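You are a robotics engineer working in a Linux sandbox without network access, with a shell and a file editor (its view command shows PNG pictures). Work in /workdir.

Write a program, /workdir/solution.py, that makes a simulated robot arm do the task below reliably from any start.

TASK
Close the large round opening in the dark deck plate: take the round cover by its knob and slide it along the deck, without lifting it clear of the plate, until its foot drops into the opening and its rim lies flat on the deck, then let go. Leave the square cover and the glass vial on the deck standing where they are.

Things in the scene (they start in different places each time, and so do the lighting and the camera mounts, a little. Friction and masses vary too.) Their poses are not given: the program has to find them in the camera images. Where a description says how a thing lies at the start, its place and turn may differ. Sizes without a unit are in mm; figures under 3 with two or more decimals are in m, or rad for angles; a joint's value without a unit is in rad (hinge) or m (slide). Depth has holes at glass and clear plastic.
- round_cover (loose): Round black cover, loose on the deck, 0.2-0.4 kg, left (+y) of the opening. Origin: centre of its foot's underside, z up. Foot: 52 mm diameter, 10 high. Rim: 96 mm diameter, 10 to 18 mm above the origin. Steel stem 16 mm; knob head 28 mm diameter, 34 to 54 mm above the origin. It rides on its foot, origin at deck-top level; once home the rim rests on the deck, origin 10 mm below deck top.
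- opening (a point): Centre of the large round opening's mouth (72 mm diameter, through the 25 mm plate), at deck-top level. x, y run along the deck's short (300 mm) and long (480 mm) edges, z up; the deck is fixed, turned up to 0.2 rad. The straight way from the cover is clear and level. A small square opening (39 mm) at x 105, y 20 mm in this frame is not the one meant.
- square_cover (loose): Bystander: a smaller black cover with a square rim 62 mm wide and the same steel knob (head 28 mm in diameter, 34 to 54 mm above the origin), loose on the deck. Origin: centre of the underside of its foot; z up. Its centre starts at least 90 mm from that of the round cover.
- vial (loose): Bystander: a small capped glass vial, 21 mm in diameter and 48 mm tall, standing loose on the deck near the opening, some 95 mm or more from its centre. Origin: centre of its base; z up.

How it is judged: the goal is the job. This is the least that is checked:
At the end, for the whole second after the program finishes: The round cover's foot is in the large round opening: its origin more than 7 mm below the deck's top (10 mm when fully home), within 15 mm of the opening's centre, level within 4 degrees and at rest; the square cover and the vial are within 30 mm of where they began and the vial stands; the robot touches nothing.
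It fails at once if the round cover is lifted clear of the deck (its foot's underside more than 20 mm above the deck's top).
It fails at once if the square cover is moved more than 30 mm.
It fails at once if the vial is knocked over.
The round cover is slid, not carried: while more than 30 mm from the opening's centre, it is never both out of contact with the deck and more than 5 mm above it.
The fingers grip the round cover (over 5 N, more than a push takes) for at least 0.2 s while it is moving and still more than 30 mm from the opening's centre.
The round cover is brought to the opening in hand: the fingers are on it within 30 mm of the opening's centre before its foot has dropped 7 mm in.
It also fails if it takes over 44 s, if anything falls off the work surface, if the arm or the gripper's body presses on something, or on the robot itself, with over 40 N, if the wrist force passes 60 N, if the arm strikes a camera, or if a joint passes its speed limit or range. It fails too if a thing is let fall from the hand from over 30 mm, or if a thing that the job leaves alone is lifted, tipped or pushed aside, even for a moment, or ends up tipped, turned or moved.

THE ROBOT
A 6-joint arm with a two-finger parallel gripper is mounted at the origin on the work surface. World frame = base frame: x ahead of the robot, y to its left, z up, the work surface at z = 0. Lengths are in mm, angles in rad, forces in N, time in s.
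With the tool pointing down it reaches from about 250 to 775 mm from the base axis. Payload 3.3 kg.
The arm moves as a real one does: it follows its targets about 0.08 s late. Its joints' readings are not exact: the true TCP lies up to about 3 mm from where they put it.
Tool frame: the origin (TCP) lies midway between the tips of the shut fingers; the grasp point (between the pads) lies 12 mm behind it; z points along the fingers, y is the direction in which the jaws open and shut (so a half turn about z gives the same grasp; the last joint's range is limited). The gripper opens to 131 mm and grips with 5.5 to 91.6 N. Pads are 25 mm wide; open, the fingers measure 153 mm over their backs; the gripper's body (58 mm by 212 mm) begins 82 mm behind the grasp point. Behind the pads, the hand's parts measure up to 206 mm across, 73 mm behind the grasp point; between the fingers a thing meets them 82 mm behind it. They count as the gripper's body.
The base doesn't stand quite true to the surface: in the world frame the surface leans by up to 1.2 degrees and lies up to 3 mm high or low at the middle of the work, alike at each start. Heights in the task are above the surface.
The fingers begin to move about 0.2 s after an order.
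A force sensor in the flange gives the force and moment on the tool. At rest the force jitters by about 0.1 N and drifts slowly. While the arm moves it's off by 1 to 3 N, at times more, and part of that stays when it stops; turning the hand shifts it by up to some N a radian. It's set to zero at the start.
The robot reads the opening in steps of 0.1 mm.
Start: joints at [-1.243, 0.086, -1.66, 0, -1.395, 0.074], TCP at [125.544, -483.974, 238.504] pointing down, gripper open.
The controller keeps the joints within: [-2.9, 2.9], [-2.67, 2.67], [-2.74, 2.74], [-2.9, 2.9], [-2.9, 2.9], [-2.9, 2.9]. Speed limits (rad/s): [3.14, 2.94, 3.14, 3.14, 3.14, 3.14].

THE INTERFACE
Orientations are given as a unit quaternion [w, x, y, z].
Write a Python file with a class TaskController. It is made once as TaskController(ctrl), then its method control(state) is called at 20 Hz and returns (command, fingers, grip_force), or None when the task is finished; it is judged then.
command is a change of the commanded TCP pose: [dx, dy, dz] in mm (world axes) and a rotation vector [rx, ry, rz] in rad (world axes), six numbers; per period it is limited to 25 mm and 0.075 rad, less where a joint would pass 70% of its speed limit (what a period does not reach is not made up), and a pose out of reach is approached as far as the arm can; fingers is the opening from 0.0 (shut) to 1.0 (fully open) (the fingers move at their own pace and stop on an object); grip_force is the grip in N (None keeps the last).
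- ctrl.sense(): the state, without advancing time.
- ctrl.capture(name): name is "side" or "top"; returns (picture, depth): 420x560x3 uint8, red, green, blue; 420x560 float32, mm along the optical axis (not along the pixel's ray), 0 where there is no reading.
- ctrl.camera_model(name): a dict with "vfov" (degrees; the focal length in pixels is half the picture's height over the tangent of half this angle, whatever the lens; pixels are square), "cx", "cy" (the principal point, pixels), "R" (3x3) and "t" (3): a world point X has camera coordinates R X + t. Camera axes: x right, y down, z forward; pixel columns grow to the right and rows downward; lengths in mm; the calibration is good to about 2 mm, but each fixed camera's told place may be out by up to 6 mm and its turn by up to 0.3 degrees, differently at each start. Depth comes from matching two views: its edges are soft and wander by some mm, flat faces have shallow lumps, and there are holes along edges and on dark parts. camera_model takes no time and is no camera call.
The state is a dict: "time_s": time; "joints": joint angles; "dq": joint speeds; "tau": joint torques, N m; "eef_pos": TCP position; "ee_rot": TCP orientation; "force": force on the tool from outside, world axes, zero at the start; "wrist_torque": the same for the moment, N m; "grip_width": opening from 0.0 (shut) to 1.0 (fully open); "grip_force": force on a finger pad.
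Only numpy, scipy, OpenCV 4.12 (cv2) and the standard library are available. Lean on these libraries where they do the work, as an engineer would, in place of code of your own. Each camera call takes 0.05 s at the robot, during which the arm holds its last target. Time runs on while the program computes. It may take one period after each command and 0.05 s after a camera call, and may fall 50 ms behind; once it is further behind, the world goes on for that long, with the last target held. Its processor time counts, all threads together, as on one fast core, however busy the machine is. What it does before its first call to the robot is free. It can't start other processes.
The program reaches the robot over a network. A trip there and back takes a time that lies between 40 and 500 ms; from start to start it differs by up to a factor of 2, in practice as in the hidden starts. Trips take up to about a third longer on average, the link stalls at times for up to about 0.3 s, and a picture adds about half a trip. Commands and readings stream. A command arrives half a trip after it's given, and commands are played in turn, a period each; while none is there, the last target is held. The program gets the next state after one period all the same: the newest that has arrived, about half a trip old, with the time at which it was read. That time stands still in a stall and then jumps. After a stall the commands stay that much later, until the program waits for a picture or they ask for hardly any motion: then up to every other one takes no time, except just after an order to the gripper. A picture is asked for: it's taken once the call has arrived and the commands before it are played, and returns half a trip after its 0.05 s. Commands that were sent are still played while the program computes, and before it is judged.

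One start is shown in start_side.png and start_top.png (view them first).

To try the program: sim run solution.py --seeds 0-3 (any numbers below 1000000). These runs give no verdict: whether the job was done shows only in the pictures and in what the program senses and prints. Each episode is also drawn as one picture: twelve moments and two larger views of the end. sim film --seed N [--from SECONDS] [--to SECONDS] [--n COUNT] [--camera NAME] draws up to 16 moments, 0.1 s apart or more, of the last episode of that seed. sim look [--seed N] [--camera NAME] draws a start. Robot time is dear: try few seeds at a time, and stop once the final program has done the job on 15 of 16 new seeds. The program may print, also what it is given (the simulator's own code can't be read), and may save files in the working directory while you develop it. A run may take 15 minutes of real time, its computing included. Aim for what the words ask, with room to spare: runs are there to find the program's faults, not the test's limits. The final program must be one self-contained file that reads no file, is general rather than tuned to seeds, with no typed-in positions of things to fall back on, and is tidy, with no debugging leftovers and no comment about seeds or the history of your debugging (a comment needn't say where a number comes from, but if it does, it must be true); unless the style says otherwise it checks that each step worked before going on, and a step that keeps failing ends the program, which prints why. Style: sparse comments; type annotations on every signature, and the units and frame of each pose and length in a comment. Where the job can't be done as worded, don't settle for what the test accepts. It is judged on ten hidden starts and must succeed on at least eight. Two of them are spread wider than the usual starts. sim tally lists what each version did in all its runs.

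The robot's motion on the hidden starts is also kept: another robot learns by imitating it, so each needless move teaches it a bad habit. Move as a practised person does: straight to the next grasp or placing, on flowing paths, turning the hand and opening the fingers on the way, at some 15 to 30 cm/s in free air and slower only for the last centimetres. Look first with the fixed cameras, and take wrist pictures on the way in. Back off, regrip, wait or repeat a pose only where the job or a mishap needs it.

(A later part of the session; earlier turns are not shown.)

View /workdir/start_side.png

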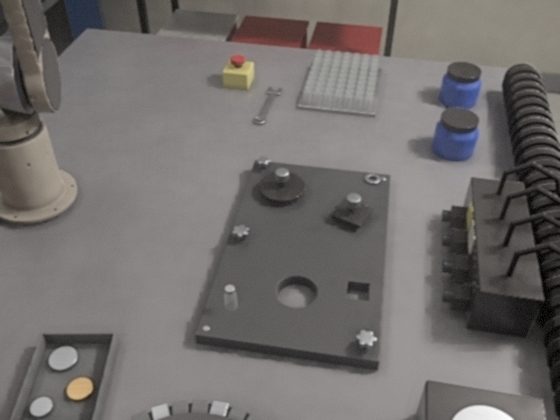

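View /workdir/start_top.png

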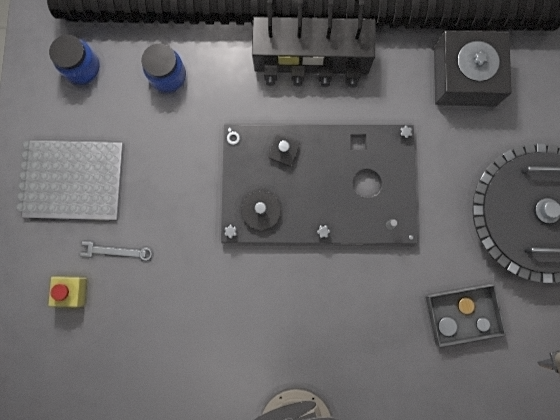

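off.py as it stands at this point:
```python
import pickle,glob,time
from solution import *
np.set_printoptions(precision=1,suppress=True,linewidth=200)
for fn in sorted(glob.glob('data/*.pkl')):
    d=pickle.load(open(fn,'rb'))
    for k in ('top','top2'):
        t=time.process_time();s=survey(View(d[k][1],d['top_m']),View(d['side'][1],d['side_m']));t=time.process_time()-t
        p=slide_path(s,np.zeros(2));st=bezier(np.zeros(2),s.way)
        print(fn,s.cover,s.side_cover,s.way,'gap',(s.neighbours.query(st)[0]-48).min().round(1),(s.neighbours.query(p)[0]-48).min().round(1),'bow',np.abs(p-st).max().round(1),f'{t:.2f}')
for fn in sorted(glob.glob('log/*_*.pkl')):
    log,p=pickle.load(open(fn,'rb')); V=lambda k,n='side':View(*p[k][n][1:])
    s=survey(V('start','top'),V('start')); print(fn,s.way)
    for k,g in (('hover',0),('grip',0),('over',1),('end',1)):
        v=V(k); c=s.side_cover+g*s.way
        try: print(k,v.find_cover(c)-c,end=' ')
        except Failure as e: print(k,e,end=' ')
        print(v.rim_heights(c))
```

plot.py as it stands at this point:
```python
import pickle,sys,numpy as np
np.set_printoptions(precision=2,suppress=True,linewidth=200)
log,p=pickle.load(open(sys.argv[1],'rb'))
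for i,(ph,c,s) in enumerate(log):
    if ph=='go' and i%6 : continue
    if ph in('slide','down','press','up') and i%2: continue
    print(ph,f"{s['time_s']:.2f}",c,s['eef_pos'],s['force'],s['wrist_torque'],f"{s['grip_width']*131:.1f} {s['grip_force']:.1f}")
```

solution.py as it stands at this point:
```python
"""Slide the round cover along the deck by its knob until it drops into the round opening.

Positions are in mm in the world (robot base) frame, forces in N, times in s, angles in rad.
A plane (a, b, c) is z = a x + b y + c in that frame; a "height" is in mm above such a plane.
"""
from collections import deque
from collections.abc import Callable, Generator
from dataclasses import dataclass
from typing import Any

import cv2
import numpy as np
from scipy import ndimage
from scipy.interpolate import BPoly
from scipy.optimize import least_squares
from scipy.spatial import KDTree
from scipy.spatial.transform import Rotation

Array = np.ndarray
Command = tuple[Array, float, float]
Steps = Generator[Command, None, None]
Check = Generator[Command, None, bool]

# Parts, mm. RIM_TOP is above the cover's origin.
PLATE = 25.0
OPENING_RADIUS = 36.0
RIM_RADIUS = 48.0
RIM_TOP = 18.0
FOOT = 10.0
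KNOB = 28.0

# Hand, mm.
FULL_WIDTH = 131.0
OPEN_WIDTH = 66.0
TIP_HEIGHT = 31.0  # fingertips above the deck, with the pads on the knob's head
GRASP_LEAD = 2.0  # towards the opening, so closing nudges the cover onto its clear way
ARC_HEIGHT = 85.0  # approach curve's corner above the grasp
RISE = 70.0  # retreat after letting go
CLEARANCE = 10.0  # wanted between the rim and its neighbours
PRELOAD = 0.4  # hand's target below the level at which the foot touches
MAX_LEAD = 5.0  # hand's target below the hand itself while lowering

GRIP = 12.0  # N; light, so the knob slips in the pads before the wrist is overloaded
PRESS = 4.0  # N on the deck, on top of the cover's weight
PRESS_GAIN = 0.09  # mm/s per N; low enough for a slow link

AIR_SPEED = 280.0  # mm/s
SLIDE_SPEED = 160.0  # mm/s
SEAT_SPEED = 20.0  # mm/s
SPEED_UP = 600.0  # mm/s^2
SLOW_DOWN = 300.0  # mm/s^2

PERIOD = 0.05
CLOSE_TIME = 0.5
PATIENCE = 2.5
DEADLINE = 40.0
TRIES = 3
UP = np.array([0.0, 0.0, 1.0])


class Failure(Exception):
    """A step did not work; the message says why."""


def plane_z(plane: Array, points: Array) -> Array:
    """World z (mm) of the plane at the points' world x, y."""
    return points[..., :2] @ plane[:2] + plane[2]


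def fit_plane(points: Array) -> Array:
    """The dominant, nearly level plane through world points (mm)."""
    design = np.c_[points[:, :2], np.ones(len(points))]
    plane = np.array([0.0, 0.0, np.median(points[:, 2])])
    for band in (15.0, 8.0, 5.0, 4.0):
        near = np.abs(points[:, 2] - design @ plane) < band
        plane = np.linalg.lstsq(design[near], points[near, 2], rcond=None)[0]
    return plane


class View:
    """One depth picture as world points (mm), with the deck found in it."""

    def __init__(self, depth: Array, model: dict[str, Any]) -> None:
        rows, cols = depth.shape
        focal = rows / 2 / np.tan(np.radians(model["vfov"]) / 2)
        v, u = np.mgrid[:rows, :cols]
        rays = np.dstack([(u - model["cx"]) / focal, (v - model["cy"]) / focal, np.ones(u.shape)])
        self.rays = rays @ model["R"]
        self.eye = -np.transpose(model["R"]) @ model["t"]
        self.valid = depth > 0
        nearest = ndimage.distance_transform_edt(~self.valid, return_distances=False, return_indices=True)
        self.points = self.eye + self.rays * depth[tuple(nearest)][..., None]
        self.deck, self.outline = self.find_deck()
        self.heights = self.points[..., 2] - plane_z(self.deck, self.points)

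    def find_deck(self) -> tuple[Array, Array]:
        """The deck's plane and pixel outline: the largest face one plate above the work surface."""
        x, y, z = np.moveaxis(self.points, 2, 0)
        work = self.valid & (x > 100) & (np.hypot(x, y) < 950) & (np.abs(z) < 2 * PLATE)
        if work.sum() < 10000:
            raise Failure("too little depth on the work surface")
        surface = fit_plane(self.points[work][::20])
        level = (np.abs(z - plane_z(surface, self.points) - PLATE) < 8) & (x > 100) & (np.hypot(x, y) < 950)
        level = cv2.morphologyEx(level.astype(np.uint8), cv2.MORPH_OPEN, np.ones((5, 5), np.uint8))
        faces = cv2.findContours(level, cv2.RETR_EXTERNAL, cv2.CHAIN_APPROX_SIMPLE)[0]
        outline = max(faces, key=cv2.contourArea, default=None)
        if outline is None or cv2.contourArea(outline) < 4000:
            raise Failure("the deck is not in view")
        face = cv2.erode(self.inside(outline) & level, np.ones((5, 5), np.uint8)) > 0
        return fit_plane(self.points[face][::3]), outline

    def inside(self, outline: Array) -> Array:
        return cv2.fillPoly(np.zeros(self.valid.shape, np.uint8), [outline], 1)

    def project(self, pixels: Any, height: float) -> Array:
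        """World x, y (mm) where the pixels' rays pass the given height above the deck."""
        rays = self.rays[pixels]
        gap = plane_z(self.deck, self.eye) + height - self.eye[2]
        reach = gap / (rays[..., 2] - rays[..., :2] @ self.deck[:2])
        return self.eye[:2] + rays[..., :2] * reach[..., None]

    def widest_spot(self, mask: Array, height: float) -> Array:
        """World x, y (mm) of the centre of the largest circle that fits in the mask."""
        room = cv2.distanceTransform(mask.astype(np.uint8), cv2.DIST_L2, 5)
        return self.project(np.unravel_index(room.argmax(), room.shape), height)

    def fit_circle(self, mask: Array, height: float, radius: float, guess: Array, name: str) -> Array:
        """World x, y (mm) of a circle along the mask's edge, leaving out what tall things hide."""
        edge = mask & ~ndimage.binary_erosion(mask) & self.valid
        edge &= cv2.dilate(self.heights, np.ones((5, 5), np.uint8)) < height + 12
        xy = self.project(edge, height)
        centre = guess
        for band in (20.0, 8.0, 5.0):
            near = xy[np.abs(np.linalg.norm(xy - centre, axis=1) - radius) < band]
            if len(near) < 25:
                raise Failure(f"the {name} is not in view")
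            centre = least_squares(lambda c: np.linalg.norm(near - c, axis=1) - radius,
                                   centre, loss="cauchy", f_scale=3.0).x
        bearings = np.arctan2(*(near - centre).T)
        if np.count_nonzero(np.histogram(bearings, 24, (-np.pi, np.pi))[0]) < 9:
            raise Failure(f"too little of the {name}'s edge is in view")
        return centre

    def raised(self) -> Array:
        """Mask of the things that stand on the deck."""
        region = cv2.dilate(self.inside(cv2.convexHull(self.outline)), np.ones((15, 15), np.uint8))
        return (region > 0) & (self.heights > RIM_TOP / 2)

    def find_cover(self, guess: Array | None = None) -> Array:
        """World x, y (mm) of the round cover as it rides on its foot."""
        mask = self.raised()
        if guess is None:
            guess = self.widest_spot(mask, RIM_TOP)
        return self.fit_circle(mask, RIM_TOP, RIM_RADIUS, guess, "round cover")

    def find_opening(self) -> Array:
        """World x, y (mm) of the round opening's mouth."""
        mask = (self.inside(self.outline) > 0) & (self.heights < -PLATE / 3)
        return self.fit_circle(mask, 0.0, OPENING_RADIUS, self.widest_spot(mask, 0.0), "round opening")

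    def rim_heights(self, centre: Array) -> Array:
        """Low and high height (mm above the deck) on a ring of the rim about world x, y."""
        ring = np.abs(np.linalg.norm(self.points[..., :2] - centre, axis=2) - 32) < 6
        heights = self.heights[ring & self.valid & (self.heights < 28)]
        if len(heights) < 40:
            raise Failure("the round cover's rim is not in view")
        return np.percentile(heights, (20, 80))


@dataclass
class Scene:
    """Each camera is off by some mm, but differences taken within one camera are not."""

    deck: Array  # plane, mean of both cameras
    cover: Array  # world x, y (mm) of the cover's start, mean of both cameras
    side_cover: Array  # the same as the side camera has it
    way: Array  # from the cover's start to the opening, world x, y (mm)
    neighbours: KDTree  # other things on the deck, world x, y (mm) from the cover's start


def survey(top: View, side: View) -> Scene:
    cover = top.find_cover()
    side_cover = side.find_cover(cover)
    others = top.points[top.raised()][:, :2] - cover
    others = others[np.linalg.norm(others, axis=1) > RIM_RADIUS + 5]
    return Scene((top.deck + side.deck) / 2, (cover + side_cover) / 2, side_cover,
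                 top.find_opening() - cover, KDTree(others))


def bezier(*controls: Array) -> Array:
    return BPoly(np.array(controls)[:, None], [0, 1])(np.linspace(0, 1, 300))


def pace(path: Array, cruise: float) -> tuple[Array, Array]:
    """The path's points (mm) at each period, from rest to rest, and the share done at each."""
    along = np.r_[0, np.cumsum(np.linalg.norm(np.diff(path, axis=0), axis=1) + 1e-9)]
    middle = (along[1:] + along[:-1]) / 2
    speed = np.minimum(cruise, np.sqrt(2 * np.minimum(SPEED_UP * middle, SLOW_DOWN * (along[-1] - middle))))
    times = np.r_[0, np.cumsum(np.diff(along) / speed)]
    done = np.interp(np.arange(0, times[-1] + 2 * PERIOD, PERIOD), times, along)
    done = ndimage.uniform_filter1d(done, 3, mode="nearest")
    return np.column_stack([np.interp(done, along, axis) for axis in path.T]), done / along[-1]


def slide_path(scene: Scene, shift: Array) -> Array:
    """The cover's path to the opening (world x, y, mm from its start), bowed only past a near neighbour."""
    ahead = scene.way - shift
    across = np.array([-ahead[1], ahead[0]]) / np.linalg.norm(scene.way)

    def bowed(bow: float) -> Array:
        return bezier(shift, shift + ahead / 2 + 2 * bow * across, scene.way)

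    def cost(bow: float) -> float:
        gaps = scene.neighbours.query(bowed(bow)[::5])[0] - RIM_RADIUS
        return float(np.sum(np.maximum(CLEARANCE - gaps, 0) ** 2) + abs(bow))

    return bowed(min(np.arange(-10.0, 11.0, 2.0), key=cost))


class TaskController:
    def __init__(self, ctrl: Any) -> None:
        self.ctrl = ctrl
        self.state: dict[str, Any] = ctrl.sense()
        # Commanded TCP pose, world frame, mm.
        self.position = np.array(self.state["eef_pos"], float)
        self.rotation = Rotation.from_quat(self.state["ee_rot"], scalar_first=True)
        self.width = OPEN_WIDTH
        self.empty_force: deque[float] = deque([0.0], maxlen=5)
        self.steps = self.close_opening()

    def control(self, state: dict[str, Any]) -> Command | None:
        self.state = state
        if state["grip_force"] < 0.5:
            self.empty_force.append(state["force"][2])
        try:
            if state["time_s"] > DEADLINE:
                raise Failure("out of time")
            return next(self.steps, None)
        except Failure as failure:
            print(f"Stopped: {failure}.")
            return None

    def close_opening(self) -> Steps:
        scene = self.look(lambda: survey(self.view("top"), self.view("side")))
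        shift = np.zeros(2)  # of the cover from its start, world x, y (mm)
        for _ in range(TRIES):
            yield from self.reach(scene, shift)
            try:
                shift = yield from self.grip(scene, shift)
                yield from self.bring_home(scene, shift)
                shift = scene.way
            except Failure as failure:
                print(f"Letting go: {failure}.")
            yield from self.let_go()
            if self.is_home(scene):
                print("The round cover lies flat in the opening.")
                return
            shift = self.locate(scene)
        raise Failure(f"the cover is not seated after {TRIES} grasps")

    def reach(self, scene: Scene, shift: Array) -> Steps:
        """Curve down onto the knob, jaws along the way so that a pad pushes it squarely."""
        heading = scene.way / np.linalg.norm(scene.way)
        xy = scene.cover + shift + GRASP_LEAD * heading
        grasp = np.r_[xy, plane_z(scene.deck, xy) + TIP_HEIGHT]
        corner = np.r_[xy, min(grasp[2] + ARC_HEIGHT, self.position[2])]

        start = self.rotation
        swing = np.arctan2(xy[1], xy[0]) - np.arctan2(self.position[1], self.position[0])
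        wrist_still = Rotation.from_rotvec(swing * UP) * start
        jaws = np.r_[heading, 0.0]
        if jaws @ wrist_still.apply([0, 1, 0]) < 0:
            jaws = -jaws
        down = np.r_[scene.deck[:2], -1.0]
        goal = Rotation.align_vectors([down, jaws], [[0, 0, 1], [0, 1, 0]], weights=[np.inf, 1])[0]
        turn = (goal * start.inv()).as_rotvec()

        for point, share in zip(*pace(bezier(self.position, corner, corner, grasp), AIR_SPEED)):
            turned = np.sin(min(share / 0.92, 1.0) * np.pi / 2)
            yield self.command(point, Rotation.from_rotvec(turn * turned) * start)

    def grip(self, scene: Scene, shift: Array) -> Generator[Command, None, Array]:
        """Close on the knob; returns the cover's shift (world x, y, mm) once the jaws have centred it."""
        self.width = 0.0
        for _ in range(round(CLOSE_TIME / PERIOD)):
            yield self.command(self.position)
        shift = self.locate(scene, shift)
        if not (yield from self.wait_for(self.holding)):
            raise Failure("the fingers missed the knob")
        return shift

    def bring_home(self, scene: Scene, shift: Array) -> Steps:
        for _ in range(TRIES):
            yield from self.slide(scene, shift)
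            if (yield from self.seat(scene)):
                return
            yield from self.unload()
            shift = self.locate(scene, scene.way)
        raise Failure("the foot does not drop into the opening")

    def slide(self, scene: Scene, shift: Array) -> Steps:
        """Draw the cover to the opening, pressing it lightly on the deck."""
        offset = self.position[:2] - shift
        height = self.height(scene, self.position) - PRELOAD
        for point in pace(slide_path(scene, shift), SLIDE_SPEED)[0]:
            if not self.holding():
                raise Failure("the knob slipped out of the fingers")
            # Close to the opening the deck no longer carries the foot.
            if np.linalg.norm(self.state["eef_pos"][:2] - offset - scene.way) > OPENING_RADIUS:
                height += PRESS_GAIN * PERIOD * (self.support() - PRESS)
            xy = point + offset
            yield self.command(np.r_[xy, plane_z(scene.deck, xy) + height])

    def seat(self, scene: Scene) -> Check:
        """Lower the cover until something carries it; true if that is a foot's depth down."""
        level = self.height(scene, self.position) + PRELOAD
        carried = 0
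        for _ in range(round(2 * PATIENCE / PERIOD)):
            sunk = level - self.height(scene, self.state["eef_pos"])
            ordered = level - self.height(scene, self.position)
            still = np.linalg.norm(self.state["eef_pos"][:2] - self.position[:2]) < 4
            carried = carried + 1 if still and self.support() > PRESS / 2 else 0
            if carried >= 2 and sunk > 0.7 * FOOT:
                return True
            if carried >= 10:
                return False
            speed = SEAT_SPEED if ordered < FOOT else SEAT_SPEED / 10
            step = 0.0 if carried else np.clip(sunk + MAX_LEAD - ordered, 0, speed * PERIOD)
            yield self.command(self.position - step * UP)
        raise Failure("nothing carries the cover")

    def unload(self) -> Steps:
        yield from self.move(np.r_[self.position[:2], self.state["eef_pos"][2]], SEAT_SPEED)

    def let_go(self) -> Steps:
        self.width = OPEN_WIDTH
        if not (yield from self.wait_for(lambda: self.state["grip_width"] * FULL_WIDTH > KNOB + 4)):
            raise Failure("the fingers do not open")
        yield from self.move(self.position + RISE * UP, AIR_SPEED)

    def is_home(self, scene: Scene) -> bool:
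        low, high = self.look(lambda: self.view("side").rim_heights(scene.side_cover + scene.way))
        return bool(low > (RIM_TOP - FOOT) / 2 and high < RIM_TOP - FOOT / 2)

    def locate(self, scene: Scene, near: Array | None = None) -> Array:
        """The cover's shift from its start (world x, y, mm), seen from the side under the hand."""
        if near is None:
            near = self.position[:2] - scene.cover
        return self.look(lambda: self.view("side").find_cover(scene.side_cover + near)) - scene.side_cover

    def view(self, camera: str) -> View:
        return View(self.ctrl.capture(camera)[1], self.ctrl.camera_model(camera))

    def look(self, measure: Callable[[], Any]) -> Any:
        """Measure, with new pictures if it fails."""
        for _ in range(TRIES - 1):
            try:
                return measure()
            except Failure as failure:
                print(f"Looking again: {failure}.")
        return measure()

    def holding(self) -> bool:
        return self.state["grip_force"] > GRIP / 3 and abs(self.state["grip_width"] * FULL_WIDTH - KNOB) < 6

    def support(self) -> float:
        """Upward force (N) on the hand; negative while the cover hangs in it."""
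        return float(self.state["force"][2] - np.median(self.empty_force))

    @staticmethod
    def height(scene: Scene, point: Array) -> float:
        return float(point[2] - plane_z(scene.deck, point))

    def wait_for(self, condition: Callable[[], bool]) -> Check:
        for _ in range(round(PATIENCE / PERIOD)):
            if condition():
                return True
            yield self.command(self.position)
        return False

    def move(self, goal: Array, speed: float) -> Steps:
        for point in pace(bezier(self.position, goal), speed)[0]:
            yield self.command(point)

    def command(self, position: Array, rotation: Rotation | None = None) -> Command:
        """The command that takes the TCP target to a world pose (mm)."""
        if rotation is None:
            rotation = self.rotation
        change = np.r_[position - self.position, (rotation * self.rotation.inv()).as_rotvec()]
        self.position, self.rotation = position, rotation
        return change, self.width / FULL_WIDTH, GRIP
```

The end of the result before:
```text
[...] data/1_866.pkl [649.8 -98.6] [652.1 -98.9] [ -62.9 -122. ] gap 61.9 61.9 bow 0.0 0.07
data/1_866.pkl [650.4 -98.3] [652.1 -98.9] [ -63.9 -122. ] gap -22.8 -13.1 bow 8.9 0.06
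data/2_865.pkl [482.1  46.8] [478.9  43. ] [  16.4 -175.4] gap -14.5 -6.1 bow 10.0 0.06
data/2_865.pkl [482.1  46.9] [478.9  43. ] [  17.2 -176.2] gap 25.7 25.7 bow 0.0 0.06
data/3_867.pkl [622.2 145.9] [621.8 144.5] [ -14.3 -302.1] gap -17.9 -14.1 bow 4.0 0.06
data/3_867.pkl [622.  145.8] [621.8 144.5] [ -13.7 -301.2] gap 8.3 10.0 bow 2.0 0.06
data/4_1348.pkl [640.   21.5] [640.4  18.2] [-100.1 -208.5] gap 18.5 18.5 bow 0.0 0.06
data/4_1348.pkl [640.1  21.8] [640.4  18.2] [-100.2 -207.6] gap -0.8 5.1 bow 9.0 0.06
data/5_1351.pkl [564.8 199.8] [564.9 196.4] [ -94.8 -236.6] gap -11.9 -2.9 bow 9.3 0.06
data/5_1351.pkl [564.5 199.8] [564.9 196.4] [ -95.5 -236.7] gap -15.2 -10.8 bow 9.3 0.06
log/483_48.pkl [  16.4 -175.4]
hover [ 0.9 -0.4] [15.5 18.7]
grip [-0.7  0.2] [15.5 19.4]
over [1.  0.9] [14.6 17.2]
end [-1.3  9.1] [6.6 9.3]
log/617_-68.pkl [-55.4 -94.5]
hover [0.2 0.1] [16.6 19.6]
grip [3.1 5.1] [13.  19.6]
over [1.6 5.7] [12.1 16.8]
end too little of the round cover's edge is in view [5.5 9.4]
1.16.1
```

```bash
cd /workdir; python3 - <<'E'
s=open('solution.py').read()
def rep(a,b):
    global s
    assert s.count(a)==1,a
    s=s.replace(a,b)
rep("self.points = self.eye + self.rays * depth[tuple(nearest)][..., None]",
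    "self.points = self.eye + self.rays * cv2.medianBlur(depth[tuple(nearest)], 3)[..., None]")
rep("return (region > 0) & (self.heights > RIM_TOP / 2)","return ndimage.binary_opening((region > 0) & (self.heights > RIM_TOP / 2))")
rep("""        work = self.valid & (x > 100) & (np.hypot(x, y) < 950) & (np.abs(z) < 2 * PLATE)
""","""        ahead = (x > 100) & (np.hypot(x, y) < 950)
        work = ahead & self.valid & (np.abs(z) < 2 * PLATE)
""")
rep("level = (np.abs(z - plane_z(surface, self.points) - PLATE) < 8) & (x > 100) & (np.hypot(x, y) < 950)","level = ahead & (np.abs(z - plane_z(surface, self.points) - PLATE) < 8)")
rep("low > (RIM_TOP - FOOT) / 2 and","low > (RIM_TOP - FOOT) / 3 and")
rep("""        shift = self.locate(scene, shift)
        if not (yield from self.wait_for(self.holding)):
            raise Failure("the fingers missed the knob")
        return shift
""","""        try:
            nudge = (self.locate(scene, shift) - shift) @ scene.heading
        except Failure as failure:
            print(f"Taking the knob to be where the hand is: {failure}.")
            nudge = GRASP_LEAD
        if not (yield from self.wait_for(self.holding)):
            raise Failure("the fingers missed the knob")
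        return shift + nudge * scene.heading
""")
rep("""from the cover's start


def survey""","""from the cover's start

    @property
    def heading(self) -> Array:
        return self.way / np.linalg.norm(self.way)


def survey""")
rep("""        heading = scene.way / np.linalg.norm(scene.way)
        xy = scene.cover + shift + GRASP_LEAD * heading""","""        xy = scene.cover + shift + GRASP_LEAD * scene.heading""")
rep("np.r_[heading, 0.0]","np.r_[scene.heading, 0.0]")
rep("""                shift = scene.way
""","")
rep("""            shift = self.locate(scene)
""","""            shift = self.locate(scene, self.position[:2] - scene.cover)
""")
rep("""near: Array | None = None) -> Array:
        \"\"\"The cover's shift from its start (world x, y, mm), seen from the side under the hand.\"\"\"
        if near is None:
            near = self.position[:2] - scene.cover
""","""near: Array) -> Array:
        \"\"\"The cover's shift from its start (world x, y, mm), seen from the side under the hand.\"\"\"
""")
rep("self.empty_force: deque[float] = deque([0.0], maxlen=5)","self.empty_force: deque[Array] = deque([self.state[\"force\"]], maxlen=5)")
rep('self.empty_force.append(state["force"][2])','self.empty_force.append(state["force"])')
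rep('''    def support(self) -> float:
        """Upward force (N) on the hand; negative while the cover hangs in it."""
        return float(self.state["force"][2] - np.median(self.empty_force))''','''    def load(self) -> Array:
        """Force on the hand (world axes, N) beyond what it read while empty."""
        return self.state["force"] - np.median(self.empty_force, axis=0)''')
s=s.replace("self.support()","self.load()[2]")
rep("""            # Close to the opening""","""            if np.linalg.norm(self.load()[:2]) > MAX_DRAG:
                raise Failure("something blocks the cover")
            # Close to the opening""")
rep("PRESS_GAIN =","MAX_DRAG = 25.0  # N\nPRESS_GAIN =")
open('solution.py','w').write(s)
E
python3 off.py
cat > tail.py <<'E'

import pickle
_Base=TaskController
class TaskController(_Base):
    def __init__(s,c):
        s.log=[]; s.pics=[]; super().__init__(c)
    def view(s,n):
        im,dep=s.ctrl.capture(n); m=s.ctrl.camera_model(n); s.pics.append((n,im,dep,m)); return View(dep,m)
    def slide(s,sc,sh):
        s.sc=sc; p=slide_path(sc,sh); st=bezier(sh,sc.way)
        print('cover',sc.cover.round(1),'way',sc.way.round(1),'nudge',round(sh@sc.heading,1),'gap',(sc.neighbours.query(st)[0]-48).min().round(1),'bow',np.abs(p-st).max().round(1))
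        yield from super().slide(sc,sh)
    def control(s,st):
        r=super().control(st)
        g=s.steps; ph=[]
        while g is not None: ph.append(g.__name__); g=g.gi_yieldfrom
        ph=[p for p in ph if p in('reach','grip','slide','seat','unload','let_go')]
        s.log.append((ph[-1] if ph else 'end',s.position.copy(),st,s.load()))
        if r is None:
            name=f'{s.sc.cover[0]:.0f}_{s.sc.cover[1]:.0f}' if hasattr(s,'sc') else 'fail'
            pickle.dump((s.log,s.pics),open(f'/workdir/log2/{name}.pkl','wb'))
            t={}
            for p,_,x,_ in s.log: t.setdefault(p,round(x['time_s'],2))
            print(t)
            f=np.array([l[3][2] for l in s.log if l[0]=='slide']); print('Fz slide',f[::3].round(0))
            z0=[l[2]['eef_pos'] for l in s.log if l[0]=='slide'][0]; z1=[l[2]['eef_pos'] for l in s.log if l[0]=='let_go'][0]
            print('drop',round(s.height(s.sc,z0)-s.height(s.sc,z1),1),'rim',View(*s.pics[-1][2:]).rim_heights(s.sc.side_cover+s.sc.way).round(1))
        return r
E
mkdir -p log2; cat solution.py tail.py > dbg.py; sim run dbg.py --seeds 1-4
```

```text
data/0_864.pkl [616.7 -70.1] [620.7 -78.5] [-55.5 -94.5] gap 65.3 65.3 bow 0.0 0.09
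data/0_864.pkl [617.  -70.7] [620.7 -78.5] [-57.  -93.5] gap 65.2 65.2 bow 0.0 0.06
data/1_866.pkl [650.  -98.5] [652.  -98.8] [ -63.6 -122.1] gap 62.9 62.9 bow 0.0 0.07
data/1_866.pkl [650.6 -98.3] [652.  -98.8] [ -64.4 -121.8] gap 63.4 63.4 bow 0.0 0.06
data/2_865.pkl [481.9  46.8] [478.6  43.1] [  16.6 -175.3] gap 25.8 25.8 bow 0.0 0.06
data/2_865.pkl [481.8  46.9] [478.6  43.1] [  17.3 -176.2] gap 25.6 25.6 bow 0.0 0.07
data/3_867.pkl [622.2 145.9] [621.8 144.7] [ -14.4 -301.8] gap 9.7 9.7 bow 0.0 0.07
data/3_867.pkl [622.  145.8] [621.8 144.7] [ -13.8 -301.3] gap 8.5 10.2 bow 2.0 0.07
data/4_1348.pkl [640.2  21.4] [640.4  18.2] [ -99.7 -208.2] gap 20.9 20.9 bow 0.0 0.07
data/4_1348.pkl [640.2  21.9] [640.4  18.2] [-100.5 -208.4] gap 19.6 19.6 bow 0.0 0.07
data/5_1351.pkl [564.8 199.9] [565.  196.6] [ -94.6 -236.6] gap 41.3 41.3 bow 0.0 0.07
data/5_1351.pkl [564.6 199.9] [565.  196.6] [ -95.7 -236.8] gap 39.9 39.9 bow 0.0 0.06
log/483_48.pkl [  16.6 -175.3]
hover [ 1.2 -0.5] [16.3 18.1]
grip [-0.3  0.2] [16.5 18.7]
over [1.3 0.6] [15.  16.6]
end the round cover is not in view [7.1 8.8]
log/617_-68.pkl [-55.5 -94.5]
hover [0.1 0.3] [16.9 19. ]
grip [3.3 5.3] [13.1 19. ]
over [1.8 6. ] [12.9 16.3]
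end the round cover is not in view [5.9 8.9]
seed 1: ran (9.3 s, 0.13 s of it while the program computed)
  peaks (forces smoothed over 0.04 s; joint_speed as a share of its limit): {'wrist_N': 23.73, 'joint_speed': 0.2}
  printed:
    cover [616.7 -70.1] way [-55.5 -94.5] nudge -2.1 gap 65.3 bow 0.0
    The round cover lies flat in the opening.
    {'reach': 0.0, 'grip': 3.54, 'slide': 4.03, 'seat': 5.38, 'let_go': 6.47, 'end': 7.78}
    Fz slide [ 2.  6. 22. 22. 20. 18. 14.  8.]
    drop 10.6 rim [5.8 8. ]
seed 2: ran (11.77 s, 0.17 s of it while the program computed)
  peaks (forces smoothed over 0.04 s; joint_speed as a share of its limit): {'wrist_N': 24.91, 'joint_speed': 0.22}
  printed:
    cover [622.2 145.9] way [ -14.4 -301.8] nudge -1.6 gap 9.7 bow 0.0
    The round cover lies flat in the opening.
    {'reach': 0.0, 'grip': 4.18, 'slide': 4.67, 'seat': 7.37, 'let_go': 8.87, 'end': 10.17}
    Fz slide [ 2.  6. 24. 22. 21. 21. 19. 19. 18. 17. 17. 13.  7.  9.  7. -2.]
    drop 9.9 rim [6.8 8.7]
seed 3: ran (9.94 s, 0.16 s of it while the program computed)
  peaks (forces smoothed over 0.04 s; joint_speed as a share of its limit): {'wrist_N': 24.22, 'joint_speed': 0.19}
  printed:
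    cover [649.4 -98.2] way [ -63.6 -122.1] nudge 0.6 gap 62.9 bow 0.0
    The round cover lies flat in the opening.
    {'reach': 0.0, 'grip': 3.62, 'slide': 4.11, 'seat': 5.61, 'let_go': 7.07, 'end': 8.36}
    Fz slide [ 2.  6. 24. 21. 19. 18. 17. 14.  9.]
    drop 10.9 rim [7.6 9.6]
seed 4: ran (11.18 s, 0.17 s of it while the program computed)
  peaks (forces smoothed over 0.04 s; joint_speed as a share of its limit): {'wrist_N': 24.48, 'joint_speed': 0.21}
  printed:
    cover [640.8  21.8] way [ -99.7 -208.2] nudge 5.5 gap 20.9 bow 0.0
    The round cover lies flat in the opening.
    {'reach': 0.0, 'grip': 3.92, 'slide': 4.41, 'seat': 6.63, 'let_go': 8.33, 'end': 9.63}
    Fz slide [ 1.  7. 24. 22. 21. 19. 19. 19. 16. 16. 15. 13.  8.]
    drop 10.3 rim [6.3 8.2]
seed 1 drawn, picture: /workdir/pics/film_12_1.png
seed 2 drawn, picture: /workdir/pics/film_12_2.png
seed 3 drawn, picture: /workdir/pics/film_12_3.png
seed 4 drawn, picture: /workdir/pics/film_12_4.png
4 run
```

```bash
cd /workdir; cat > plot.py <<'E'
import pickle,sys,numpy as np
from scipy.spatial.transform import Rotation as Ro
np.set_printoptions(precision=2,suppress=True,linewidth=200)
log,p=pickle.load(open(sys.argv[1],'rb'))
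for i,(ph,c,s,l) in enumerate(log):
    if ph not in sys.argv[2].split(','): continue
    print(ph,f"{s['time_s']:.2f}",c,s['eef_pos'],l,s['wrist_torque'],f"{s['grip_width']*131:.1f} {s['grip_force']:.1f}",s['dq'][:3],s['tau'][1:3])
E
ls log2; python3 plot.py log2/622_146.pkl grip,slide,seat,let_go
```

```text
617_-70.pkl
622_146.pkl
641_22.pkl
649_-98.pkl
grip 4.18 [622.12 143.89  57.21] [622.21 143.78  59.6 ] [-1.52  0.4   0.16] [-0.02  0.01 -0.01] 66.1 0.0 [-0.    0.03 -0.02] [-28.71  12.86]
grip 4.22 [622.12 143.89  57.21] [622.15 143.77  58.68] [0.   0.56 0.  ] [-0.01  0.01 -0.01] 66.1 0.0 [-0.    0.02 -0.  ] [-28.32  12.51]
grip 4.28 [622.12 143.89  57.21] [622.23 143.8   58.21] [0.37 0.09 0.4 ] [-0.02  0.   -0.  ] 66.1 0.0 [ 0.    0.01 -0.  ] [-26.86  11.98]
grip 4.33 [622.12 143.89  57.21] [622.27 143.83  58.14] [ 0.4  -0.08  0.34] [-0.03  0.01 -0.  ] 66.1 0.0 [-0. -0. -0.] [-25.66  12.04]
grip 4.38 [622.12 143.89  57.21] [622.29 143.84  58.16] [ 0.   -0.1   0.18] [-0.02  0.01  0.01] 66.1 0.0 [0. 0. 0.] [-25.31  12.04]
grip 4.42 [622.12 143.89  57.21] [622.29 143.85  58.15] [-0.35 -0.06  0.15] [-0.01  0.02 -0.01] 66.1 0.0 [0. 0. 0.] [-24.9   12.03]
grip 4.47 [622.12 143.89  57.21] [622.3  143.85  58.14] [-0.17  0.17 -0.02] [-0.01  0.01  0.  ] 62.2 0.0 [-0.  0.  0.] [-24.36  11.98]
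grip 4.53 [622.12 143.89  57.21] [622.31 143.84  58.14] [ 0.09  0.09 -0.12] [-0.02  0.    0.  ] 53.2 0.0 [ 0. -0.  0.] [-23.79  11.96]
grip 4.58 [622.12 143.89  57.21] [622.29 143.88  58.13] [0.05 0.34 0.13] [-0.02  0.02  0.  ] 42.5 0.0 [ 0.  0. -0.] [-23.24  11.9 ]
grip 4.63 [622.12 143.89  57.21] [622.29 143.81  58.17] [-0.32 -3.89  3.95] [-1.38  0.1   0.07] 29.3 3.8 [-0.01 -0.   -0.  ] [-22.56  11.86]
slide 4.67 [622.09 143.43  56.8 ] [622.36 143.99  58.15] [-0.19  0.13  2.26] [0.11 0.08 0.  ] 27.7 12.0 [-0.01  0.    0.  ] [-22.66  11.81]
slide 5.02 [622.03 142.04  56.81] [622.34 143.99  58.1 ] [-0.31 -0.04  5.76] [-0.03  0.09  0.  ] 27.7 12.0 [-0. -0.  0.] [-20.84  11.6 ]
slide 5.07 [621.89 139.24  56.81] [622.36 143.99  58.13] [-0.53 -0.5   5.83] [-0.04  0.1  -0.  ] 27.7 12.0 [-0. -0. -0.] [-20.38  10.74]
slide 5.12 [621.69 134.97  56.82] [622.36 143.99  58.12] [-0.17 -0.45  6.02] [-0.03  0.1  -0.  ] 27.7 12.0 [ 0. -0.  0.] [-23.36   8.09]
slide 5.17 [621.42 129.2   56.86] [622.37 143.95  58.07] [-1.75  3.11 13.01] [ 0.61  0.42 -0.06] 27.7 12.0 [-0.01 -0.   -0.01] [-29.38   5.85]
slide 5.22 [621.08 122.19  56.93] [622.57 143.46  57.98] [-2.22  5.42 21.82] [ 1.12  0.49 -0.05] 27.7 12.0 [-0.04 -0.   -0.01] [-37.68   1.27]
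slide 5.28 [620.71 114.44  57.02] [623.17 141.04  57.93] [-0.53  6.92 24.13] [ 1.32  0.3  -0.05] 27.7 12.0 [-0.11 -0.03 -0.05] [-41.64  -2.99]
slide 5.31 [620.33 106.45  57.1 ] [623.43 138.33  57.91] [-0.41  7.33 22.63] [ 1.3   0.18 -0.05] 27.7 12.0 [-0.15 -0.05 -0.08] [-41.22  -3.2 ]
slide 5.37 [619.95  98.46  57.18] [623.41 131.59  57.93] [-0.09  7.12 22.56] [ 1.24  0.08 -0.04] 27.7 12.0 [-0.2  -0.08 -0.11] [-39.07  -1.88]
slide 5.42 [619.57  90.47  57.26] [622.93 122.97  57.92] [-0.19  6.51 22.46] [ 1.15  0.05 -0.06] 27.7 12.0 [-0.24 -0.09 -0.13] [-36.66  -0.09]
slide 5.47 [619.19  82.48  57.33] [622.49 116.22  57.91] [-0.11  4.78 21.82] [ 1.1   0.07 -0.04] 27.7 12.0 [-0.25 -0.09 -0.13] [-35.52   0.94]
slide 5.52 [618.81  74.49  57.41] [621.98 107.96  57.9 ] [-1.42  4.71 21.78] [ 1.05  0.08 -0.04] 27.7 12.0 [-0.25 -0.08 -0.12] [-35.     1.67]
slide 5.58 [618.43  66.5   57.48] [621.45  98.33  57.92] [-0.84  5.83 21.19] [ 1.04  0.08 -0.04] 27.7 12.0 [-0.25 -0.08 -0.11] [-35.13   1.99]
slide 5.62 [618.05  58.5   57.55] [621.05  90.2   57.93] [-0.16  4.88 20.9 ] [ 1.03  0.08 -0.05] 27.7 12.0 [-0.25 -0.07 -0.1 ] [-35.4    2.12]
slide 5.67 [617.67  50.51  57.62] [620.64  82.1   57.9 ] [ 0.59  4.19 19.64] [ 1.02  0.08 -0.05] 27.7 12.0 [-0.25 -0.06 -0.09] [-35.6    2.24]
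slide 5.72 [617.29  42.52  57.69] [620.25  74.05  57.91] [ 0.76  4.15 20.63] [ 1.01  0.07 -0.04] 27.7 12.0 [-0.25 -0.06 -0.09] [-35.71   2.39]
slide 5.78 [616.91  34.53  57.76] [619.86  66.01  57.91] [ 0.25  3.92 20.46] [ 0.98  0.08 -0.03] 27.7 12.0 [-0.25 -0.05 -0.08] [-35.78   2.56]
slide 5.82 [616.53  26.54  57.82] [619.53  59.32  57.9 ] [ 0.29  4.43 18.53] [ 0.99  0.07 -0.04] 27.7 12.0 [-0.25 -0.05 -0.07] [-35.83   2.72]
slide 5.87 [616.15  18.55  57.88] [619.13  51.28  57.9 ] [-0.5   2.55 19.  ] [ 0.98  0.07 -0.03] 27.7 12.0 [-0.26 -0.05 -0.07] [-35.88   2.89]
slide 5.92 [615.77  10.56  57.94] [618.67  41.93  57.9 ] [-0.78  3.01 19.23] [ 0.97  0.05 -0.04] 27.7 12.0 [-0.26 -0.04 -0.06] [-35.99   3.09]
slide 5.97 [615.39   2.57  58.  ] [618.27  33.92  57.9 ] [-0.48  4.89 18.09] [ 0.97  0.05 -0.04] 27.7 12.0 [-0.25 -0.03 -0.05] [-36.04   3.25]
slide 6.03 [615.01  -5.42  58.06] [617.89  25.92  57.91] [-0.04  4.64 18.91] [ 0.93  0.06 -0.04] 27.7 12.0 [-0.26 -0.03 -0.04] [-36.12   3.41]
slide 6.07 [614.63 -13.41  58.13] [617.55  19.23  57.91] [-1.16  4.29 18.92] [ 0.93  0.05 -0.03] 27.7 12.0 [-0.26 -0.02 -0.04] [-36.15   3.55]
slide 6.12 [614.25 -21.4   58.18] [617.11   9.89  57.91] [ 0.08  4.06 18.02] [ 0.91  0.06 -0.04] 27.7 12.0 [-0.26 -0.02 -0.03] [-36.3    3.75]
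slide 6.17 [613.87 -29.4   58.24] [616.7    1.89  57.9 ] [ 0.14  4.83 17.81] [ 0.91  0.06 -0.05] 27.7 12.0 [-0.26 -0.02 -0.02] [-36.37   3.91]
slide 6.22 [613.49 -37.39  58.3 ] [616.32  -6.13  57.91] [-0.2   4.12 17.16] [ 0.9   0.03 -0.04] 27.7 12.0 [-0.26 -0.01 -0.02] [-36.46   4.09]
slide 6.28 [613.11 -45.38  58.35] [615.93 -14.13  57.92] [-0.05  2.41 16.69] [ 0.89  0.06 -0.04] 27.7 12.0 [-0.26 -0.01 -0.01] [-36.55   4.24]
slide 6.33 [612.73 -53.37  58.4 ] [615.56 -22.13  57.91] [-0.2   4.46 16.59] [ 0.89  0.05 -0.02] 27.7 12.0 [-0.26 -0.   -0.  ] [-36.64   4.39]
slide 6.38 [612.35 -61.36  58.45] [615.22 -30.13  57.93] [-0.15  4.87 16.36] [ 0.87  0.03 -0.05] 27.7 12.0 [-0.26 -0.   -0.  ] [-35.88   5.07]
slide 6.42 [611.97 -69.35  58.5 ] [614.85 -36.81  57.92] [-0.16  3.87 16.4 ] [ 0.88  0.04 -0.05] 27.7 12.0 [-0.26  0.    0.  ] [-34.04   6.44]
slide 6.47 [611.59 -77.34  58.56] [614.32 -44.78  57.92] [ 0.65  4.95 17.33] [ 0.88  0.02 -0.05] 27.7 12.0 [-0.26 -0.   -0.  ] [-30.99   8.69]
slide 6.53 [611.21 -85.33  58.61] [613.56 -54.1   57.92] [ 1.21  3.18 16.45] [ 0.89  0.01 -0.04] 27.7 12.0 [-0.26  0.   -0.  ] [-26.27  12.22]
slide 6.58 [610.83 -93.32  58.66] [612.82 -62.08  57.92] [ 1.01  3.81 16.07] [ 0.91  0.   -0.04] 27.7 12.0 [-0.26 -0.    0.  ] [-21.21  16.  ]
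slide 6.62 [ 610.45 -101.31   58.69] [612.17 -68.71  57.95] [-0.22  2.13 13.05] [ 0.77  0.   -0.03] 27.7 12.0 [-0.26  0.    0.01] [-16.29  18.38]
slide 6.67 [ 610.07 -109.3    58.7 ] [611.45 -76.74  58.01] [-1.1   1.4   6.51] [ 0.5   0.02 -0.03] 27.7 12.0 [-0.27  0.01  0.02] [-13.58  21.65]
slide 6.72 [ 609.7  -117.16   58.71] [610.95 -84.77  58.  ] [0.98 3.26 7.05] [ 0.54  0.06 -0.01] 27.7 12.0 [-0.26  0.03  0.04] [-13.73  21.88]
slide 6.78 [ 609.34 -124.63   58.72] [610.76 -94.17  58.01] [0.13 3.11 7.49] [ 0.5   0.06 -0.01] 27.7 12.0 [-0.26  0.04  0.06] [-15.22  21.56]
slide 6.83 [ 609.01 -131.47   58.74] [ 610.79 -102.21   58.02] [0.89 2.52 8.72] [ 0.53  0.07 -0.02] 27.7 12.0 [-0.26  0.04  0.07] [-15.9   21.13]
slide 6.87 [ 608.73 -137.56   58.76] [ 610.76 -108.82   58.01] [0.54 2.31 9.03] [ 0.49  0.03 -0.03] 27.7 12.0 [-0.25  0.05  0.07] [-16.43  20.84]
slide 6.92 [ 608.47 -142.9    58.78] [ 610.45 -116.55   58.04] [-0.26  1.61  9.49] [ 0.49  0.04 -0.02] 27.7 12.0 [-0.24  0.05  0.08] [-17.03  20.59]
slide 6.97 [ 608.25 -147.49   58.78] [ 610.12 -123.81   58.03] [0.04 1.56 8.25] [ 0.49  0.04 -0.03] 27.7 12.0 [-0.22  0.05  0.08] [-17.58  20.34]
slide 7.03 [ 608.07 -151.33   58.77] [ 609.78 -131.47   58.  ] [0.17 2.61 7.76] [ 0.56  0.04 -0.02] 27.7 12.0 [-0.2   0.05  0.07] [-18.21  20.18]
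slide 7.08 [ 607.92 -154.42   58.77] [ 609.52 -137.21   57.98] [0.11 1.8  7.41] [ 0.59  0.04 -0.02] 27.7 12.0 [-0.17  0.04  0.07] [-18.66  20.11]
slide 7.12 [ 607.81 -156.76   58.77] [ 609.32 -141.39   57.94] [0.83 2.   8.09] [ 0.63  0.04 -0.03] 27.7 12.0 [-0.15  0.04  0.06] [-19.03  20.13]
slide 7.17 [ 607.74 -158.37   58.77] [ 609.05 -146.34   57.85] [0.23 1.75 7.15] [ 0.67  0.03 -0.04] 27.7 12.0 [-0.12  0.04  0.05] [-19.64  20.24]
slide 7.22 [ 607.69 -159.23   58.77] [ 608.83 -149.27   57.68] [ 0.15 -0.08 -1.65] [-0.06  0.04 -0.02] 27.7 12.0 [-0.1   0.04  0.03] [-20.83  20.91]
slide 7.27 [ 607.68 -159.56   58.77] [ 608.07 -152.1    56.94] [-0.29 -1.06 -2.63] [-0.1  -0.04 -0.02] 27.7 12.0 [-0.08  0.04  0.02] [-25.68  25.12]
slide 7.32 [ 607.68 -159.6    58.77] [ 607.06 -154.26   56.32] [-1.75 -0.68 -4.05] [-0.08  0.03 -0.01] 27.7 12.0 [-0.06  0.03  0.02] [-28.26  26.29]
seat 7.37 [ 607.68 -159.6    57.77] [ 606.61 -155.88   56.23] [-0.97  0.28 -3.74] [-0.04  0.03  0.  ] 27.7 12.0 [-0.04  0.02  0.03] [-28.73  25.83]
seat 7.42 [ 607.68 -159.6    56.77] [ 606.76 -157.13   56.64] [-0.15 -0.39 -3.73] [-0.06  0.01 -0.01] 27.7 12.0 [-0.02  0.    0.03] [-27.82  25.04]
seat 7.47 [ 607.68 -159.6    55.77] [ 607.12 -157.93   57.2 ] [-0.41 -0.14 -3.26] [-0.04 -0.02  0.  ] 27.7 12.0 [-0.01  0.    0.02] [-25.89  24.04]
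seat 7.52 [ 607.68 -159.6    54.77] [ 607.41 -158.34   57.49] [-0.15  0.03 -3.24] [-0.03 -0.04 -0.01] 27.7 12.0 [-0.    0.    0.01] [-22.23  23.66]
seat 7.58 [ 607.68 -159.6    53.77] [ 607.28 -158.53   57.17] [-0.28  0.02 -3.16] [-0.02 -0.02 -0.01] 27.7 12.0 [-0.    0.02 -0.  ] [-22.5   23.23]
seat 7.62 [ 607.68 -159.6    52.77] [ 607.03 -158.67   56.55] [-0.54 -0.04 -3.28] [-0.02 -0.02 -0.01] 27.7 12.0 [-0.    0.02  0.  ] [-23.72  22.13]
seat 7.67 [ 607.68 -159.6    51.77] [ 606.79 -158.76   55.93] [-0.17  0.09 -3.32] [-0.   -0.01 -0.01] 27.7 12.0 [-0.    0.02 -0.  ] [-24.55  21.02]
seat 7.72 [ 607.68 -159.6    50.77] [ 606.91 -159.01   54.94] [-0.61 -0.36 -3.91] [ 0.    0.01 -0.03] 27.7 12.0 [-0.    0.03  0.  ] [-25.25  19.18]
seat 7.77 [ 607.68 -159.6    49.77] [ 607.51 -159.25   54.29] [-0.88  0.14 -3.5 ] [-0.01 -0.03 -0.02] 27.7 12.0 [-0.    0.02  0.  ] [-25.41  17.65]
seat 7.82 [ 607.68 -159.6    48.77] [ 608.13 -159.53   53.53] [-0.7   0.03 -3.1 ] [-0.03 -0.03 -0.02] 27.7 12.0 [-0.    0.02 -0.  ] [-25.39  15.59]
seat 7.86 [ 607.68 -159.6    48.67] [ 608.55 -159.68   52.92] [-1.07 -0.32 -3.05] [-0.03 -0.02 -0.01] 27.7 12.0 [-0.    0.02 -0.  ] [-25.3   13.66]
seat 7.92 [ 607.68 -159.6    48.57] [ 609.08 -159.9    52.08] [-0.48 -0.48 -3.  ] [-0.02 -0.04 -0.  ] 27.7 12.0 [-0.    0.02 -0.  ] [-25.17  11.07]
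seat 7.97 [ 607.68 -159.6    48.47] [ 609.28 -160.02   51.18] [-0.12 -0.53 -2.89] [-0.02 -0.05 -0.02] 27.7 12.0 [ 0.    0.02 -0.02] [-26.51  11.27]
seat 8.01 [ 607.68 -159.6    48.37] [ 609.05 -159.98   50.4 ] [-0.15 -0.16 -2.88] [-0.03 -0.03 -0.01] 27.7 12.0 [ 0.    0.01 -0.02] [-27.81  12.17]
seat 8.07 [ 607.68 -159.6    48.27] [ 608.42 -159.92   49.57] [-0.74  0.22 -2.66] [-0.01  0.    0.01] 27.7 12.0 [-0.    0.   -0.02] [-27.01  12.81]
seat 8.12 [ 607.68 -159.6    48.17] [ 608.15 -159.85   49.29] [-0.2   0.18 -2.62] [-0.01  0.01 -0.02] 27.7 12.0 [ 0.   -0.   -0.01] [-26.43  12.68]
seat 8.18 [ 607.68 -159.6    48.07] [ 608.05 -159.85   49.12] [-0.47 -0.27 -3.04] [-0.02 -0.01 -0.01] 27.7 12.0 [-0.   -0.   -0.01] [-26.24  12.42]
seat 8.22 [ 607.68 -159.6    47.97] [ 608.02 -159.85   49.01] [-0.55 -0.21 -3.07] [-0.01 -0.03 -0.  ] 27.7 12.0 [ 0.   -0.   -0.01] [-25.92  12.25]
seat 8.28 [ 607.68 -159.6    47.87] [ 608.   -159.83   48.92] [-0.47 -0.29 -3.08] [-0.01 -0.01  0.  ] 27.7 12.0 [-0.  0. -0.] [-25.51  12.18]
seat 8.32 [ 607.68 -159.6    47.77] [ 607.98 -159.84   48.86] [-0.38  0.06 -3.11] [-0.02 -0.01 -0.  ] 27.7 12.0 [-0. -0.  0.] [-25.02  12.18]
seat 8.38 [ 607.68 -159.6    47.67] [ 607.96 -159.83   48.79] [-0.61 -0.01 -3.18] [-0.01 -0.03 -0.01] 27.7 12.0 [ 0.    0.   -0.01] [-24.41  12.21]
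seat 8.42 [ 607.68 -159.6    47.57] [ 607.91 -159.83   48.71] [-0.36 -0.1  -3.09] [-0.02 -0.01 -0.  ] 27.7 12.0 [ 0.  0. -0.] [-23.83  12.21]
seat 8.47 [ 607.68 -159.6    47.47] [ 607.92 -159.82   48.62] [ 0.03 -0.19 -2.97] [-0.01 -0.02  0.  ] 27.7 12.0 [ 0.  0. -0.] [-24.32  12.11]
seat 8.53 [ 607.68 -159.6    47.37] [ 607.85 -159.81   48.36] [-0.01 -0.2  -3.29] [-0.02 -0.01 -0.  ] 27.7 12.0 [ 0.    0.01 -0.  ] [-25.32  12.14]
seat 8.57 [ 607.68 -159.6    47.27] [ 607.81 -159.84   48.22] [-0.39 -0.23 -1.61] [ 0.09  0.01 -0.01] 27.7 12.0 [-0.  0. -0.] [-25.25  11.93]
seat 8.62 [ 607.68 -159.6    47.17] [ 607.8  -159.9    48.14] [-0.64 -0.25 -0.07] [0.15 0.06 0.01] 27.7 12.0 [ 0. -0.  0.] [-24.16  11.6 ]
seat 8.68 [ 607.68 -159.6    47.07] [ 607.84 -159.91   48.15] [-0.79  0.04  0.15] [0.16 0.1  0.01] 27.7 12.0 [-0.  0.  0.] [-23.47  11.34]
seat 8.72 [ 607.68 -159.6    46.97] [ 607.85 -159.94   48.13] [-0.83 -0.26  0.32] [0.14 0.13 0.01] 27.7 12.0 [ 0. -0.  0.] [-23.14  11.06]
seat 8.77 [ 607.68 -159.6    46.87] [ 607.91 -159.96   48.09] [-1.3  -0.39  1.09] [0.16 0.15 0.01] 27.7 12.0 [ 0.  0. -0.] [-22.83  10.8 ]
seat 8.82 [ 607.68 -159.6    46.87] [ 607.93 -159.96   48.07] [-1.22 -0.2   3.25] [0.23 0.26 0.01] 27.7 12.0 [-0.  0.  0.] [-21.93  10.4 ]
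let_go 8.87 [ 607.68 -159.6    46.87] [ 607.96 -159.96   48.07] [-1.46  0.05  4.23] [0.23 0.27 0.01] 27.7 12.0 [-0. -0. -0.] [-21.26  10.09]
let_go 8.92 [ 607.68 -159.6    46.87] [ 608.02 -159.97   48.06] [-1.72 -0.21  5.16] [0.25 0.31 0.01] 27.7 12.0 [ 0.  0. -0.] [-20.75   9.74]
let_go 8.97 [ 607.68 -159.6    46.87] [ 608.06 -159.99   48.07] [-1.53 -0.14  5.72] [0.24 0.34 0.01] 27.7 12.0 [-0. -0. -0.] [-20.64   9.72]
let_go 9.03 [ 607.68 -159.6    46.87] [ 608.06 -159.99   48.08] [-1.8   0.01  5.54] [0.25 0.34 0.01] 27.7 12.0 [ 0. -0.  0.] [-20.68   9.71]
let_go 9.07 [ 607.68 -159.6    46.87] [ 608.06 -159.99   48.08] [-1.63 -0.21  5.6 ] [ 0.26  0.33 -0.  ] 27.7 12.0 [ 0. -0.  0.] [-20.7    9.73]
let_go 9.12 [ 607.68 -159.6    46.87] [ 608.06 -159.98   48.06] [-1.46 -0.1   5.51] [ 0.24  0.33 -0.  ] 27.7 12.0 [0. 0. 0.] [-20.69   9.71]
let_go 9.17 [ 607.68 -159.6    46.87] [ 608.16 -160.     47.89] [ 0.   -0.75 -0.  ] [-0.02 -0.04 -0.01] 31.5 0.0 [ 0.  0. -0.] [-22.69  10.66]
let_go 9.22 [ 607.68 -159.6    47.21] [ 608.09 -159.99   47.53] [-0.07 -0.36 -0.72] [-0.03 -0.    0.01] 40.4 0.0 [ 0.    0.01 -0.  ] [-23.95  11.14]
let_go 9.27 [ 607.68 -159.6    48.39] [ 607.85 -159.94   47.22] [-0.28 -0.01 -0.5 ] [ 0.    0.   -0.01] 51.1 0.0 [-0.    0.01 -0.  ] [-24.46  11.35]
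let_go 9.32 [ 607.68 -159.6    50.9 ] [ 607.73 -159.93   47.05] [-0.07 -0.06 -0.1 ] [-0.01  0.02 -0.01] 61.4 0.0 [-0. -0. -0.] [-25.17  11.46]
let_go 9.37 [ 607.68 -159.6    54.9 ] [ 607.75 -159.92   47.06] [-0.27  0.25  0.01] [-0.01  0.   -0.01] 64.0 0.0 [ 0. -0. -0.] [-28.66  12.3 ]
let_go 9.43 [ 607.68 -159.6    60.4 ] [ 607.76 -159.92   47.06] [-0.13  0.05  0.25] [-0.01  0.    0.  ] 65.4 0.0 [-0.  0. -0.] [-41.68  15.55]
let_go 9.47 [ 607.68 -159.6    67.28] [ 607.54 -159.87   47.11] [ 1.04 -0.01 -0.63] [-0.03 -0.08  0.  ] 65.8 0.0 [ 0.   -0.01 -0.  ] [-58.79  20.99]
let_go 9.52 [ 607.68 -159.6    74.83] [ 606.13 -159.59   47.88] [-0.04 -0.54 -1.59] [-0.02 -0.02  0.  ] 65.9 0.0 [ 0.   -0.05  0.01] [-66.17  27.12]
let_go 9.57 [ 607.68 -159.6    82.32] [ 604.21 -159.23   51.01] [ 0.37  0.04 -1.59] [ 0.01  0.04 -0.01] 65.9 0.0 [-0.   -0.11  0.05] [-68.09  30.61]
let_go 9.62 [ 607.68 -159.6    89.11] [ 603.73 -159.12   57.12] [-0.89 -0.13 -0.59] [0.   0.04 0.  ] 65.9 0.0 [-0.   -0.16  0.11] [-64.37  30.  ]
let_go 9.62 [ 607.68 -159.6    95.16] [ 603.73 -159.12   57.12] [-0.85  0.   -0.06] [0.   0.04 0.  ] 65.9 0.0 [-0.   -0.16  0.11] [-64.37  30.  ]
let_go 9.62 [ 607.68 -159.6   100.46] [ 603.73 -159.12   57.12] [0. 0. 0.] [0.   0.04 0.  ] 65.9 0.0 [-0.   -0.16  0.11] [-64.37  30.  ]
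let_go 9.78 [ 607.68 -159.6   105.01] [ 608.66 -160.11   83.24] [ 1.15 -0.56  4.63] [-0.01 -0.05 -0.01] 66.1 0.0 [ 0.   -0.09  0.07] [-26.26  16.27]
let_go 9.82 [ 607.68 -159.6   108.81] [ 609.48 -160.27   85.86] [ 1.68 -0.31  1.46] [-0.01 -0.12 -0.01] 66.1 0.0 [ 0.   -0.05  0.04] [-46.86  23.38]
let_go 9.88 [ 607.68 -159.6   111.85] [ 607.85 -159.94   89.31] [0.  0.6 0. ] [ 0.01  0.02 -0.  ] 66.1 0.0 [ 0.   -0.08  0.06] [-58.03  28.36]
let_go 9.93 [ 607.68 -159.6   114.15] [ 606.68 -159.69   93.81] [-0.83 -0.15  0.03] [ 0.01  0.06 -0.01] 66.1 0.0 [ 0.   -0.1   0.09] [-54.97  27.56]
let_go 9.97 [ 607.68 -159.6   115.69] [ 606.73 -159.73   98.35] [0.   0.   1.69] [-0.01  0.02  0.  ] 66.1 0.0 [ 0.   -0.1   0.11] [-50.5   25.61]
let_go 10.02 [ 607.68 -159.6   116.52] [ 607.4  -159.87  103.86] [-0.24  1.32  1.89] [ 0.   -0.01 -0.  ] 66.1 0.0 [-0.   -0.09  0.1 ] [-46.22  23.57]
let_go 10.07 [ 607.68 -159.6   116.82] [ 607.99 -159.96  108.65] [0.4  0.   0.59] [-0.01 -0.01 -0.  ] 66.1 0.0 [-0.   -0.08  0.08] [-43.95  22.62]
let_go 10.12 [ 607.68 -159.6   116.87] [ 608.27 -160.03  112.37] [ 0.74  0.   -0.94] [ 0.01 -0.01 -0.01] 66.1 0.0 [ 0.   -0.06  0.06] [-43.38  22.54]
```

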